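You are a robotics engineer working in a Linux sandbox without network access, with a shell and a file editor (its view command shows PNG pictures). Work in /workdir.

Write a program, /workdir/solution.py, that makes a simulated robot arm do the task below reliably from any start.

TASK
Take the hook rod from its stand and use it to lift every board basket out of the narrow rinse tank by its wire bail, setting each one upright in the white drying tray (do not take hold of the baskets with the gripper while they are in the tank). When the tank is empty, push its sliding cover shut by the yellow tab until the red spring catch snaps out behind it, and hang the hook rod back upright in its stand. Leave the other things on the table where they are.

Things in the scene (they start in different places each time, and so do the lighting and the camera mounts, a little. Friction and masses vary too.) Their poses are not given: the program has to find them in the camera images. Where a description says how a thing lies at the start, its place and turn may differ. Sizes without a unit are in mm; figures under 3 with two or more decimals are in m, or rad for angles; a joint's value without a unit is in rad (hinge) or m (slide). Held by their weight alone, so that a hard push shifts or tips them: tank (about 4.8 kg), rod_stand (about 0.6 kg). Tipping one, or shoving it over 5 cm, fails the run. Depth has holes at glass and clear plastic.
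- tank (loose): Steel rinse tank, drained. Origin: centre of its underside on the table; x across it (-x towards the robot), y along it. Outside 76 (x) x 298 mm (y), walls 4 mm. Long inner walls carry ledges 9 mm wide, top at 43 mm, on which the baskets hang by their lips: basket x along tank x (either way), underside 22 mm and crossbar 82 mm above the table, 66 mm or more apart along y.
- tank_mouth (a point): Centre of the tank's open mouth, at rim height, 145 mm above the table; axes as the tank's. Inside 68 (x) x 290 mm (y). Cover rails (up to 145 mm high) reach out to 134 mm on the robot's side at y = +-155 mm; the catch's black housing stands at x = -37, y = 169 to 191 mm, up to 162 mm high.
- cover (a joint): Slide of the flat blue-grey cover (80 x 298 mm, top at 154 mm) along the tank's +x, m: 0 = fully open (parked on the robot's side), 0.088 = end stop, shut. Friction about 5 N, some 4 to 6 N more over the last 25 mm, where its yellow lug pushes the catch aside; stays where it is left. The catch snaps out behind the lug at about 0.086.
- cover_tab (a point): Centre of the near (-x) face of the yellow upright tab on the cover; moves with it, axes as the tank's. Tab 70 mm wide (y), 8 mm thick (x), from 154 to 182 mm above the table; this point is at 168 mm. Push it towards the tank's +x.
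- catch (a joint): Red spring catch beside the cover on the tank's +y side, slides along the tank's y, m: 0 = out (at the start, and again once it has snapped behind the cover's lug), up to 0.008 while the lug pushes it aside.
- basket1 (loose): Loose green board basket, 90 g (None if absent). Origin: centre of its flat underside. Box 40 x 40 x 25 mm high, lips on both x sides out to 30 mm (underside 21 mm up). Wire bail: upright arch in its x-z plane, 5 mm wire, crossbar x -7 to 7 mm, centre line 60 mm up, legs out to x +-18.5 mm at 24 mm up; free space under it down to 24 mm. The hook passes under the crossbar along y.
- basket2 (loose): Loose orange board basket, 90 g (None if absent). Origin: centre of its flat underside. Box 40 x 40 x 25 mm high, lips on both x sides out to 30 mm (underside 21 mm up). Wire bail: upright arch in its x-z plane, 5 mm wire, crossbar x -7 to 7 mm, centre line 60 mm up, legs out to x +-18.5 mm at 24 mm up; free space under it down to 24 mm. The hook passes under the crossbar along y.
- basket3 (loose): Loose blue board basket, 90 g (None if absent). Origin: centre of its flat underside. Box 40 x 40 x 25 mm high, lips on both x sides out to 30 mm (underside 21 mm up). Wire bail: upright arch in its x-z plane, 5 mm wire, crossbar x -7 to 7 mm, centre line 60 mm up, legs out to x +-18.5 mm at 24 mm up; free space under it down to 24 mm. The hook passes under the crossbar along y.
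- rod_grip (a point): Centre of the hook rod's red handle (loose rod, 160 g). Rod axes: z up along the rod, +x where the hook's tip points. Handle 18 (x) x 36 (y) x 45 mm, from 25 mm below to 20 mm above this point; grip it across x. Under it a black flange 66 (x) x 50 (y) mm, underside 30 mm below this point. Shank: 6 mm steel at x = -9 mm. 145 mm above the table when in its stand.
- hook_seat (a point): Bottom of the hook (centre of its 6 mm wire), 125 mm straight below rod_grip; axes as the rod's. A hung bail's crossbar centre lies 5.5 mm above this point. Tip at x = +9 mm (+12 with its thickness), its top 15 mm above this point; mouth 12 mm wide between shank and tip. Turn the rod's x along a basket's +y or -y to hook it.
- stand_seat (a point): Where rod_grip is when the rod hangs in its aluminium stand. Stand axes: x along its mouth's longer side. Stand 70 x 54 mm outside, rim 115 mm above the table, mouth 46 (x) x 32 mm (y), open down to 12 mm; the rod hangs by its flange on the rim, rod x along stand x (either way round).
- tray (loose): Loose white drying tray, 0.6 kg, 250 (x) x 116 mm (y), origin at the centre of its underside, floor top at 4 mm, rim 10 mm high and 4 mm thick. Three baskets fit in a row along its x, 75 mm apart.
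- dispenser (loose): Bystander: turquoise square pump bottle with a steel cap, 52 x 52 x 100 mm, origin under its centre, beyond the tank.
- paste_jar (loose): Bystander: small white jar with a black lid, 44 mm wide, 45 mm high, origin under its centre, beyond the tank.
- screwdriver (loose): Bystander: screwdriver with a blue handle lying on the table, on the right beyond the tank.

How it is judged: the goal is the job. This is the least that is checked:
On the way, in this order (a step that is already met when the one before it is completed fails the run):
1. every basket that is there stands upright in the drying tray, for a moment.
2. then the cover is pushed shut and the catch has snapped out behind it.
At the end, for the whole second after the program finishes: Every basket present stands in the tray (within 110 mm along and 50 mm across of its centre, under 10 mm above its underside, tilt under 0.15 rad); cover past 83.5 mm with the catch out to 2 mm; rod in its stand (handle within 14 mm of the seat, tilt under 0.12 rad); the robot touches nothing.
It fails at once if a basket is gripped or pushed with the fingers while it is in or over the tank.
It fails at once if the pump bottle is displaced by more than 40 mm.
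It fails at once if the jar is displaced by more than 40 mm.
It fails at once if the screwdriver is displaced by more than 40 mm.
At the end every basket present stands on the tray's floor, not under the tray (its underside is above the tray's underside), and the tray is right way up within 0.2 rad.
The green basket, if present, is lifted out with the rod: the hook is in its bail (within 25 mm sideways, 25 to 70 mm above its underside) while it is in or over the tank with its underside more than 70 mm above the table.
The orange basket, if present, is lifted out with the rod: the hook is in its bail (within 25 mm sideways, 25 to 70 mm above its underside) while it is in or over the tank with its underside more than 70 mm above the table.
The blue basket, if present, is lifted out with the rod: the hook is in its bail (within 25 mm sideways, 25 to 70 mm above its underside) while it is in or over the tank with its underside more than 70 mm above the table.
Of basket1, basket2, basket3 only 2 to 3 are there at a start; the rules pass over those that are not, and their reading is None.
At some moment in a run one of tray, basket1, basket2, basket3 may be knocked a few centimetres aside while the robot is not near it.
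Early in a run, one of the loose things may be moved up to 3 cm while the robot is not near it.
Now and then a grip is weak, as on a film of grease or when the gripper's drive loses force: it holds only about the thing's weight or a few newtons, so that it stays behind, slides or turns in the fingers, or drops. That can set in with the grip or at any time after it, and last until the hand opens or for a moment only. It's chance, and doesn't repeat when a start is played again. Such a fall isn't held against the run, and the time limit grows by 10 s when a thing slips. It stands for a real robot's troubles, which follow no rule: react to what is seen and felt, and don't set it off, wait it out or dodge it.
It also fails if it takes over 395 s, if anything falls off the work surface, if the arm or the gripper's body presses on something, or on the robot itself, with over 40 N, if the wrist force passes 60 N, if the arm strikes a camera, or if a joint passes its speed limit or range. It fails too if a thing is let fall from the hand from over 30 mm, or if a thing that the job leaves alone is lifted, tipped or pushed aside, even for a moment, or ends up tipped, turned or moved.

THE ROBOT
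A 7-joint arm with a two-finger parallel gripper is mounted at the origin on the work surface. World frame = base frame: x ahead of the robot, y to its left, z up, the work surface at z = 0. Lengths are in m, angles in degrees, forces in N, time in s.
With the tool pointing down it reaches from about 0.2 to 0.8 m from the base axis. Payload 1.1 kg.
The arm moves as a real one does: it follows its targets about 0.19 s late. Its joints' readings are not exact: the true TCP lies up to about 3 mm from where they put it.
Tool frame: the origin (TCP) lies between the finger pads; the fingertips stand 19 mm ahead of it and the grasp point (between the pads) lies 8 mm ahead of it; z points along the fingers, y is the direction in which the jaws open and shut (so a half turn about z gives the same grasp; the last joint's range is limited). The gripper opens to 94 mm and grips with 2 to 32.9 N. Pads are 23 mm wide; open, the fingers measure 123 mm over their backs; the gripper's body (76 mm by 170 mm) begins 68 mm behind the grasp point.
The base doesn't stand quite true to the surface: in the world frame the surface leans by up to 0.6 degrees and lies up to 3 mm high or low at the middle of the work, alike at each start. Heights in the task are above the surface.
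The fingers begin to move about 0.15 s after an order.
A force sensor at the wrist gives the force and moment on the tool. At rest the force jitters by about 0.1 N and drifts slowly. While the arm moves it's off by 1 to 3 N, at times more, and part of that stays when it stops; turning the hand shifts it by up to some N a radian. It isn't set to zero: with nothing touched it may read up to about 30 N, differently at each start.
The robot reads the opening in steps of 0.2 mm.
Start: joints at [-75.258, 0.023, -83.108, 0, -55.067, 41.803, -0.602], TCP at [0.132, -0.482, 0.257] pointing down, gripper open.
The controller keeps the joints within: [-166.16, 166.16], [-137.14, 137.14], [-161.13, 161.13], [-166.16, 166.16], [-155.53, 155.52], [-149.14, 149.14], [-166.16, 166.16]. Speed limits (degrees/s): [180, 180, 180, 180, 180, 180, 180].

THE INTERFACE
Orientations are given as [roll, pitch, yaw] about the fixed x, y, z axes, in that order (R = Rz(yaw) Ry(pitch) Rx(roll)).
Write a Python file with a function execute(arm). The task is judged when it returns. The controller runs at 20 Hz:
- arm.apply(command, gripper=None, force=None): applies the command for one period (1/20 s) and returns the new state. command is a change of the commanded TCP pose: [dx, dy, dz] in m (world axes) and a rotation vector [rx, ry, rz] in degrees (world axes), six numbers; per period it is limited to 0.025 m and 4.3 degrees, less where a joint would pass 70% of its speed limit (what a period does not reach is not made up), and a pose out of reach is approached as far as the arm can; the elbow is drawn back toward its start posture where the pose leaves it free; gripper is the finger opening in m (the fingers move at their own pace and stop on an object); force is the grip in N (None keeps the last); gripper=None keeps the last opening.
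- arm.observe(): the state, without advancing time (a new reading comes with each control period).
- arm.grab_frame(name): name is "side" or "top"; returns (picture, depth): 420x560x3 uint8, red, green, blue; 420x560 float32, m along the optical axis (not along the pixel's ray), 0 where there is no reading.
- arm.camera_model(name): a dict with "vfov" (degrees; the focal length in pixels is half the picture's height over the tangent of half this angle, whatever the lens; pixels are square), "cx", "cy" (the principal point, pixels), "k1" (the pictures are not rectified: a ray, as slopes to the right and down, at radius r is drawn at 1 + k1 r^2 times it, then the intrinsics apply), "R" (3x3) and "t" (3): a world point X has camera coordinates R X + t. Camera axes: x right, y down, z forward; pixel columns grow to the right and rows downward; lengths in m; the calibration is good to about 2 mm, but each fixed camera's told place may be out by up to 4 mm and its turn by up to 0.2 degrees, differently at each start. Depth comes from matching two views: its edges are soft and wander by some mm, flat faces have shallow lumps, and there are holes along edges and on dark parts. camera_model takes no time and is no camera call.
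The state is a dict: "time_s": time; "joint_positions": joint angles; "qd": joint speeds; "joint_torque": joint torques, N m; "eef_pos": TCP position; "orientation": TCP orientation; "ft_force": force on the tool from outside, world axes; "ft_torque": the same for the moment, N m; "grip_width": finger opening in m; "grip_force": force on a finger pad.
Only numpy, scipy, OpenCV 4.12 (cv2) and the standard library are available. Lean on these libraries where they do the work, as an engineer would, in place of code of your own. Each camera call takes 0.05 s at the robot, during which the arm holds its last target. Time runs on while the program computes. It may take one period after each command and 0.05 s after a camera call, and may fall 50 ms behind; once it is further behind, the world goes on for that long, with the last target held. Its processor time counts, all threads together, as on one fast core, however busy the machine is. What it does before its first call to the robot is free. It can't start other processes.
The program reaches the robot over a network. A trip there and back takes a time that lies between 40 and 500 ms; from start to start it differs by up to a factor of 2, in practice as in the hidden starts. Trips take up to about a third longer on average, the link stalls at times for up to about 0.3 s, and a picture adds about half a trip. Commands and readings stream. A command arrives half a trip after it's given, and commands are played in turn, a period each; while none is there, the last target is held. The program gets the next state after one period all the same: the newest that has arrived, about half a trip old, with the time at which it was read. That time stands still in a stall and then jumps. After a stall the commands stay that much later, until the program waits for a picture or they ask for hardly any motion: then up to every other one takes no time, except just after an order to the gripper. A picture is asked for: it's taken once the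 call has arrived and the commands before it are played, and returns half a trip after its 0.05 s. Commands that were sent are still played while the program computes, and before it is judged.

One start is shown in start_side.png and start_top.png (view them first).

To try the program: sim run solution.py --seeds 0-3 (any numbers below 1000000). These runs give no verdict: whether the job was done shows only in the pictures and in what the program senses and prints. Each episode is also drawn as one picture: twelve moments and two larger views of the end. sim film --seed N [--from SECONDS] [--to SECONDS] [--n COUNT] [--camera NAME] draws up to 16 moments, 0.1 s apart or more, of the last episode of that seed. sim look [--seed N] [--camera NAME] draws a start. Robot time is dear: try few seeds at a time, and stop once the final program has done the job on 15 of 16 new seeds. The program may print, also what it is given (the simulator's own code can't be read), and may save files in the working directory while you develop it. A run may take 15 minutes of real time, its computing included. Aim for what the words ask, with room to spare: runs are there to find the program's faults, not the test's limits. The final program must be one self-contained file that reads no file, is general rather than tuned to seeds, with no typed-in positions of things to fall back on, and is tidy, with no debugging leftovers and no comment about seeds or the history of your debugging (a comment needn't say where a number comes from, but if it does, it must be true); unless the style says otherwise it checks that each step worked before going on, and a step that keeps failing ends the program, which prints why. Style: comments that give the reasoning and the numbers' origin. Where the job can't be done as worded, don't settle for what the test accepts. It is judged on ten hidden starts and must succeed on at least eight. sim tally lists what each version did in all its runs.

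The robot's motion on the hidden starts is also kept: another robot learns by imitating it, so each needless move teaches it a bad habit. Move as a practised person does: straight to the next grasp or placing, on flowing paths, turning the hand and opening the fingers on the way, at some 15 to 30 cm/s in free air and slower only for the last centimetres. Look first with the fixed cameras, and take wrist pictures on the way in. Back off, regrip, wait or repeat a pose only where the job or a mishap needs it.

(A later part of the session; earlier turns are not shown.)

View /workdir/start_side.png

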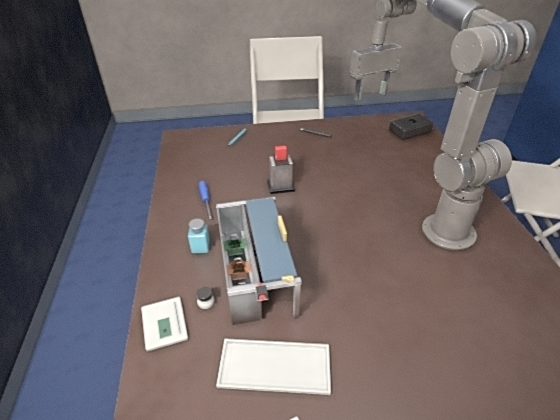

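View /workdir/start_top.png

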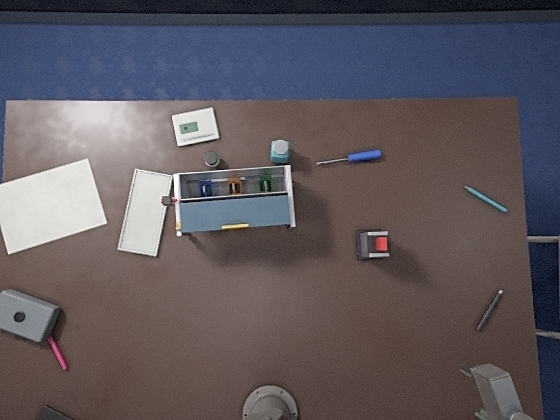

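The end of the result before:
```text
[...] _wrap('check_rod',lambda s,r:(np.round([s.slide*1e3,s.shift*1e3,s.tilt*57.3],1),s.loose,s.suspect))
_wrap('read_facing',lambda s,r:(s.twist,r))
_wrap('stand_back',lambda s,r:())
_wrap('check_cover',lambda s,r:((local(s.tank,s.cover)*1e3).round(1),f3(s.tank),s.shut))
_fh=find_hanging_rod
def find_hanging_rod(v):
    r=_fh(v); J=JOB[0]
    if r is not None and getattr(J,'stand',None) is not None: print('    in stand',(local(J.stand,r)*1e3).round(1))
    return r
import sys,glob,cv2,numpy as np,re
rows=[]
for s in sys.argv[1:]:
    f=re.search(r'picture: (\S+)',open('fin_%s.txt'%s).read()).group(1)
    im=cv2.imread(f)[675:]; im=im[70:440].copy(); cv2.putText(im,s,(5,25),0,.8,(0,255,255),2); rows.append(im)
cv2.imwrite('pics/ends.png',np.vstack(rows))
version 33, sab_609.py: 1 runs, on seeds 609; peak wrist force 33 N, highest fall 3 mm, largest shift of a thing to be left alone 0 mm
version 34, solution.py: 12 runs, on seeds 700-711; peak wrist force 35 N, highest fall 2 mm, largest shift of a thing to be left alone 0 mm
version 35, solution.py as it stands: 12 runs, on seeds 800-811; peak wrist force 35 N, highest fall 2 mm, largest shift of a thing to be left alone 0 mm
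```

```bash
cd /workdir; cat > cap2.py <<'E'
import pickle
def execute(arm):
    m={n:arm.camera_model(n) for n in ('top','side')}
    fr=[arm.grab_frame(n) for n in ('top','side','top')]
    k=int(abs(m['top']['t'][0])*1e6); print('key',k)
    pickle.dump(dict(models=m,frames=fr),open('/workdir/data/f%d.pkl'%k,'wb'))
E
sim run cap2.py --seeds 808 | grep key
cat > bt.py <<'E'
import glob,pickle,sys
exec(open('p1.py').read())
np.set_printoptions(suppress=True,linewidth=200)
def starts():
    for f in sorted(glob.glob('data/[sfc]*.pkl')):
        D=pickle.load(open(f,'rb'))
        if f[5]=='s': m=D['models']; fr=[s[1] for s in D['shots'][:2]]
        elif f[5]=='f': m=D['models']; fr=D['frames'][:2]
        else: m=D; fr=[x[1:] for x in D['frames'][:2]]
        cams=[Camera(m[n]) for n in ('top','side')]
        _,_,cover=align_cameras(cams,fr)
        top=View(cams[0],*fr[0]); yield f[5:-4],top,find_tank(top,cover)
def contrast(top,tank,name):
    xs = np.arange(-8, 29.0) * MM
    x, y = np.meshgrid(xs / MM, np.arange(-28, 29), indexing="ij")
    rim = np.where(x > 16, abs(y) < 18, 0.6 * ((abs(y) > 11) & (abs(y) < 21)) + 0.3 * (abs(y) <= 11))
    rim = (rim - rim.mean(1, keepdims=True)).astype(np.float32)
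    colour = top.sample(top.colour(name), place(tank, grid(xs, np.arange(-156, 157.0) * MM, 0.047)))
    return cv2.matchTemplate(np.maximum(colour, 0), rim, cv2.TM_CCORR)[0] / (rim ** 2).sum()
if __name__=='__main__':
    ims=[]
    for k,top,tank in starts():
        c=[contrast(top,tank,n) for n in COLOURS]
        print(k,np.round([x.max() for x in c],1),[int(x.argmax())-128 for x in c])
        im=top.sample(top.picture,place(tank,grid(np.arange(60,-20,-1.)*MM,np.arange(156,-157.,-1)*MM,.047))).copy()
        cv2.putText(im,k,(2,12),0,.4,(255,255,0)); ims.append(im)
    while len(ims)%4: ims.append(ims[0]*0)
    cv2.imwrite('pics/bt.png',np.vstack([np.hstack(ims[i:i+4]) for i in range(0,len(ims),4)])[...,::-1])
E
python3 bt.py
```

View /workdir/pics/bt.png

```text
    key 2796
c0_93098 [26.  25.5 29.1] [1, -94, 92]
c1_93377 [28.1 30.4 26.2] [4, -94, 102]
c2_93396 [ 0.  24.4 35.1] [-128, 90, 9]
c3_93863 [25.8  0.  29.8] [90, -128, -84]
c4_98204 [23.4 24.1 24.4] [-97, 90, 5]
c5_99270 [29.2 29.9 31.7] [10, 84, -84]
f2796 [ 0.   6.  17.3] [-100, -88, -7]
s10343 [23.2 21.6 32.8] [11, 77, -83]
s1225 [22.3 21.6 26.5] [82, 8, -79]
s14124 [ 0.  28.7 28.4] [-128, 7, 94]
s14707 [26.6 24.5 24.9] [81, -88, -9]
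s15001 [ 0.  25.  35.2] [-128, 90, 9]
s16674 [27.1 23.5  3.5] [-4, 96, 47]
s18496 [29.2 29.9 31.7] [10, 84, -84]
s18585 [23.4 23.4 28.6] [-85, 93, -9]
s19276 [27.9 30.2 25.6] [4, -94, 102]
s19706 [27.7 31.4 35.3] [82, -82, 5]
s20297 [21.8 27.9  1.7] [79, 8, -42]
s20798 [24.3  0.  24. ] [-2, -128, 88]
s22265 [26.2  0.  30.1] [90, -128, -84]
s23408 [23.6 25.5 26.5] [99, -99, 1]
s26564 [20.6 24.8 31.7] [91, -1, -84]
s27979 [ 0.  31.1 27.1] [-128, -100, 3]
s28935 [21.7 26.7 26.7] [11, -93, 90]
s3008 [15.  12.4  1.2] [86, -89, -35]
s31935 [17.9 13.3 19.7] [5, -85, 82]
s33049 [18.5 24.6 20.4] [-80, 82, -6]
s34281 [26.1 26.  29.5] [1, -94, 92]
s34500 [21.2  0.  22. ] [-96, -128, 86]
s34843 [10.5 20.8 20.7] [11, -100, 88]
s35392 [ 0.  34.5 28.5] [-20, -3, 93]
s40335 [25.3 29.6  0.9] [94, -85, -35]
s42354 [15.4 20.3 19.1] [96, -2, -82]
s4503 [27.2 27.2  3.5] [88, -85, -38]
s5178 [25.5 27.7 26.5] [85, 5, -75]
s5180 [22.9 26.4 28.1] [84, -82, 1]
s5306 [25.9 26.2 27.5] [-80, 87, 1]
s5683 [22.6 24.1 29.9] [-95, 92, 10]
s6235 [21.9 35.   0.4] [-93, 96, -45]
s6257 [20.9  0.  29.8] [-90, -128, 6]
s6448 [23.7 23.6 24.4] [-97, 89, 5]
s8269 [28.7 30.1 24.8] [12, -94, 95]
s8389 [22.1  0.  27. ] [2, -128, -87]
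```

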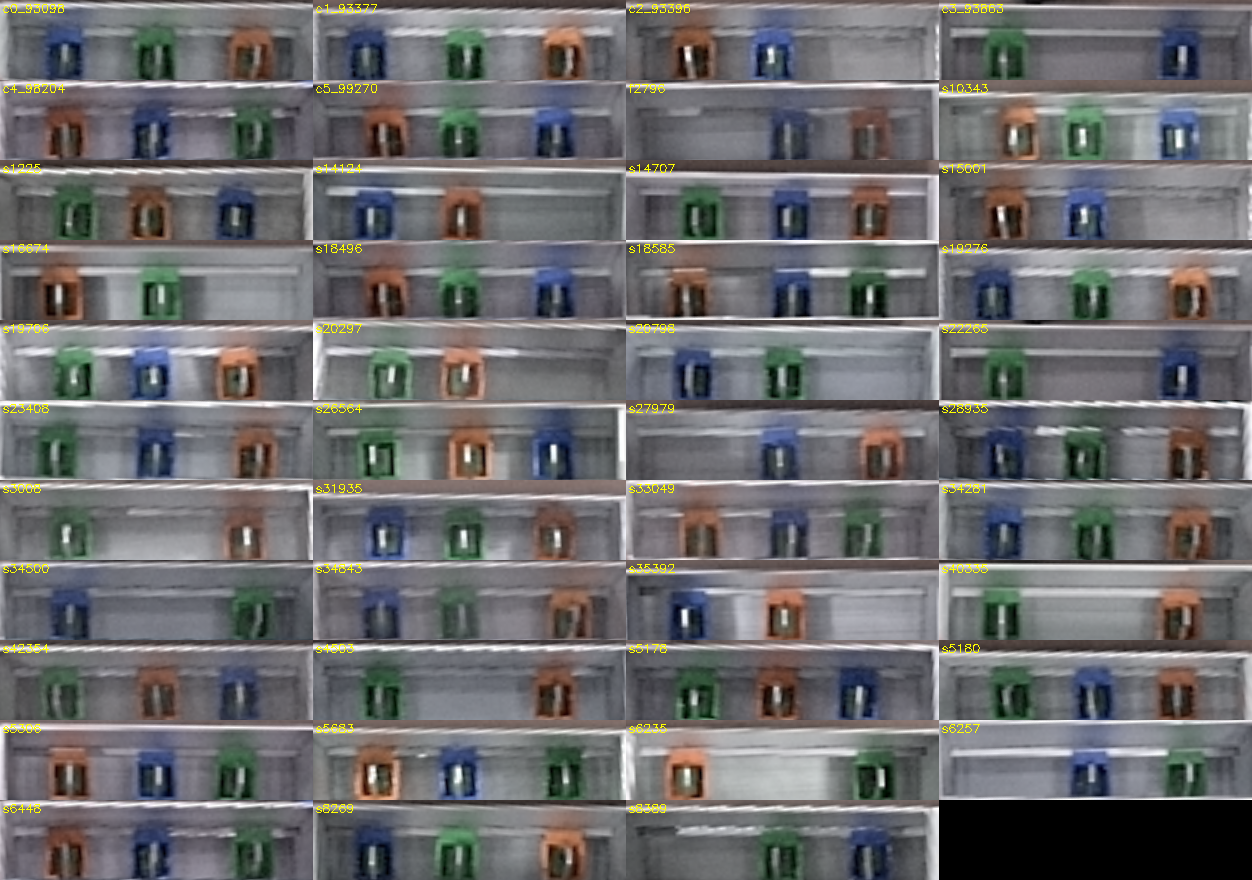

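```bash
cd /workdir; cat > bt2.py <<'E'
from bt import *
xs = np.arange(-8, 29.0) * MM
x, y = np.meshgrid(xs / MM, np.arange(-28, 29), indexing="ij")
rim = np.where(x > 16, abs(y) < 18, 0.6 * ((abs(y) > 11) & (abs(y) < 21)) + 0.3 * (abs(y) <= 11))
rim = (rim - rim.mean(1, keepdims=True)).astype(np.float32)
def feats(top,tank):
    P=place(tank, grid(xs, np.arange(-156, 157.0) * MM, 0.047))
    L=np.log(top.sample(top.picture,P).astype(np.float32)+10)
    ch=L-L.mean(2,keepdims=True); ch-=np.median(ch,(0,1))
    r,g,b=np.moveaxis(ch,2,0)
    out=[]
    for lean in (g-np.maximum(r,b), np.minimum(r-g,r-b), b-np.maximum(r,g)):
        out.append(100*cv2.matchTemplate(np.maximum(lean,0), rim, cv2.TM_CCORR)[0] / (rim ** 2).sum())
    dark=(abs(y)<17)&(x<14); dark=(dark-dark.mean(1,keepdims=True)).astype(np.float32)
    d=-100*cv2.matchTemplate(L.mean(2), dark, cv2.TM_CCORR)[0] / (dark ** 2).sum()
    return out,d
if __name__=='__main__':
  for k,top,tank in starts():
    c,d=feats(top,tank); o=[contrast(top,tank,n) for n in COLOURS]
    ys=np.arange(257)-128
    pres=[x.max()>5 for x in o]
    free=np.all([abs(ys-ys[x.argmax()])>55 for x,p in zip(o,pres) if p],0)
    print(k.ljust(9),np.round([x.max() for x in c],1),[round(1e3*(peak(a,ys*MM)-peak(b,ys*MM)),1) if p else None for a,b,p in zip(c,o,pres)],'dark',[int(d[x.argmax()]) for x,p in zip(o,pres) if p],'else',int(d[free].max(initial=-9)))
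E
python3 bt2.py | sed 's/np.float64//g'
```

```text
c0_93098  [27.3 24.4 30.2] [(0.3), (-0.0), (0.4)] dark [65, 21, 44] else -9
c1_93377  [27.1 25.3 30.4] [(0.4), (0.8), (0.3)] dark [67, 47, 49] else -9
c2_93396  [ 0.2 25.9 31.3] [None, (-1.7), (-0.5)] dark [49, 37] else 9
c3_93863  [25.3  0.3 33.6] [(-0.0), None, (0.4)] dark [38, 46] else 0
c4_98204  [26.2 28.8 28.5] [(-0.3), (0.4), (0.1)] dark [38, 61, 56] else -9
c5_99270  [27.5 27.9 30.2] [(-0.4), (-1.5), (-0.3)] dark [49, 46, 51] else -9
f2796     [ 0.2 19.6 18. ] [None, (0.1), (-0.2)] dark [27, 31] else 15
s10343    [18.8 20.8 23.1] [(-0.4), (0.1), (-0.6)] dark [27, 16, 29] else -9
s1225     [23.1 24.2 29.9] [(0.1), (0.1), (0.0)] dark [43, 51, 56] else -9
s14124    [ 0.2 28.3 29.7] [None, (0.1), (0.1)] dark [41, 28] else 16
s14707    [28.2 22.7 27.6] [(0.2), (-0.4), (0.1)] dark [53, 39, 47] else -9
s15001    [ 0.2 25.5 31.5] [None, (-1.7), (-0.5)] dark [49, 37] else 9
s16674    [25.8 23.5  0.3] [(-1.5), (-1.9), None] dark [35, 39] else 3
s18496    [27.5 27.9 30.2] [(-0.4), (-1.5), (-0.3)] dark [49, 46, 51] else -9
s18585    [26.3 24.  31.7] [(0.3), (-0.2), (0.1)] dark [79, 48, 57] else -9
s19276    [26.3 25.  30. ] [(0.3), (0.8), (0.3)] dark [65, 46, 49] else -9
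s19706    [26.  22.2 30. ] [(0.9), (0.6), (0.9)] dark [47, 21, 45] else -9
s20297    [16.9 20.1  1. ] [(0.6), (1.9), None] dark [24, 19] else 8
s20798    [25.4  0.2 27.8] [(0.3), None, (-0.0)] dark [71, 64] else 16
s22265    [26.   0.2 33.8] [(-0.2), None, (0.4)] dark [40, 46] else 0
s23408    [23.  26.9 30.1] [(-0.1), (0.8), (-0.0)] dark [41, 54, 58] else -9
s26564    [21.3 24.8 32.8] [(0.9), (1.5), (-0.5)] dark [42, 34, 31] else -9
s27979    [ 0.3 22.5 23.6] [None, (-0.2), (-0.6)] dark [29, 32] else 5
s28935    [23.6 29.9 31.7] [(-0.3), (-0.1), (-0.3)] dark [62, 51, 39] else -9
s3008     [13.6 18.8  0.2] [(0.3), (0.3), None] dark [12, 29] else 0
s31935    [18.  19.6 20.7] [(0.3), (0.1), (-0.0)] dark [32, 17, 29] else -9
s33049    [18.  19.3 19.5] [(0.0), (-0.0), (-0.3)] dark [38, 46, 41] else -9
s34281    [27.1 24.5 30.6] [(0.4), (-0.0), (0.3)] dark [65, 22, 43] else -9
s34500    [22.1  0.2 24. ] [(0.1), None, (0.1)] dark [35, 38] else 0
s34843    [10.7 16.1 20.6] [(-0.2), (0.7), (0.1)] dark [26, 21, 37] else -9
s35392    [ 0.1 30.5 31.1] [None, (-0.6), (0.1)] dark [45, 48] else 3
s40335    [25.5 25.5  0.3] [(0.4), (-0.2), None] dark [67, 40] else 0
s42354    [14.5 19.9 19.2] [(0.5), (-0.1), (-0.0)] dark [25, 35, 29] else -9
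s4503     [29.5 31.   0.7] [(-0.1), (0.8), None] dark [61, 57] else 0
s5178     [27.2 29.4 32.6] [(-0.2), (-1.0), (-0.2)] dark [42, 47, 33] else -9
s5180     [24.  28.4 30.3] [(-0.3), (0.5), (-0.2)] dark [62, 62, 61] else -9
s5306     [26.9 25.3 31.3] [(-0.1), (-0.6), (0.1)] dark [46, 54, 59] else -9
s5683     [23.9 24.  30.9] [(-0.3), (-0.4), (0.1)] dark [62, 35, 43] else -9
s6235     [24.  28.5  0.3] [(0.2), (-0.1), None] dark [60, 52] else 1
s6257     [21.4  0.6 28.7] [(-0.2), None, (0.5)] dark [44, 57] else 7
s6448     [26.4 28.7 28.6] [(-0.4), (0.7), (0.2)] dark [38, 60, 57] else -9
s8269     [26.5 25.4 30.3] [(-0.0), (0.3), (0.2)] dark [51, 51, 50] else -9
s8389     [23.3  0.2 29.9] [(-0.2), None, (-0.4)] dark [50, 40] else 9
```

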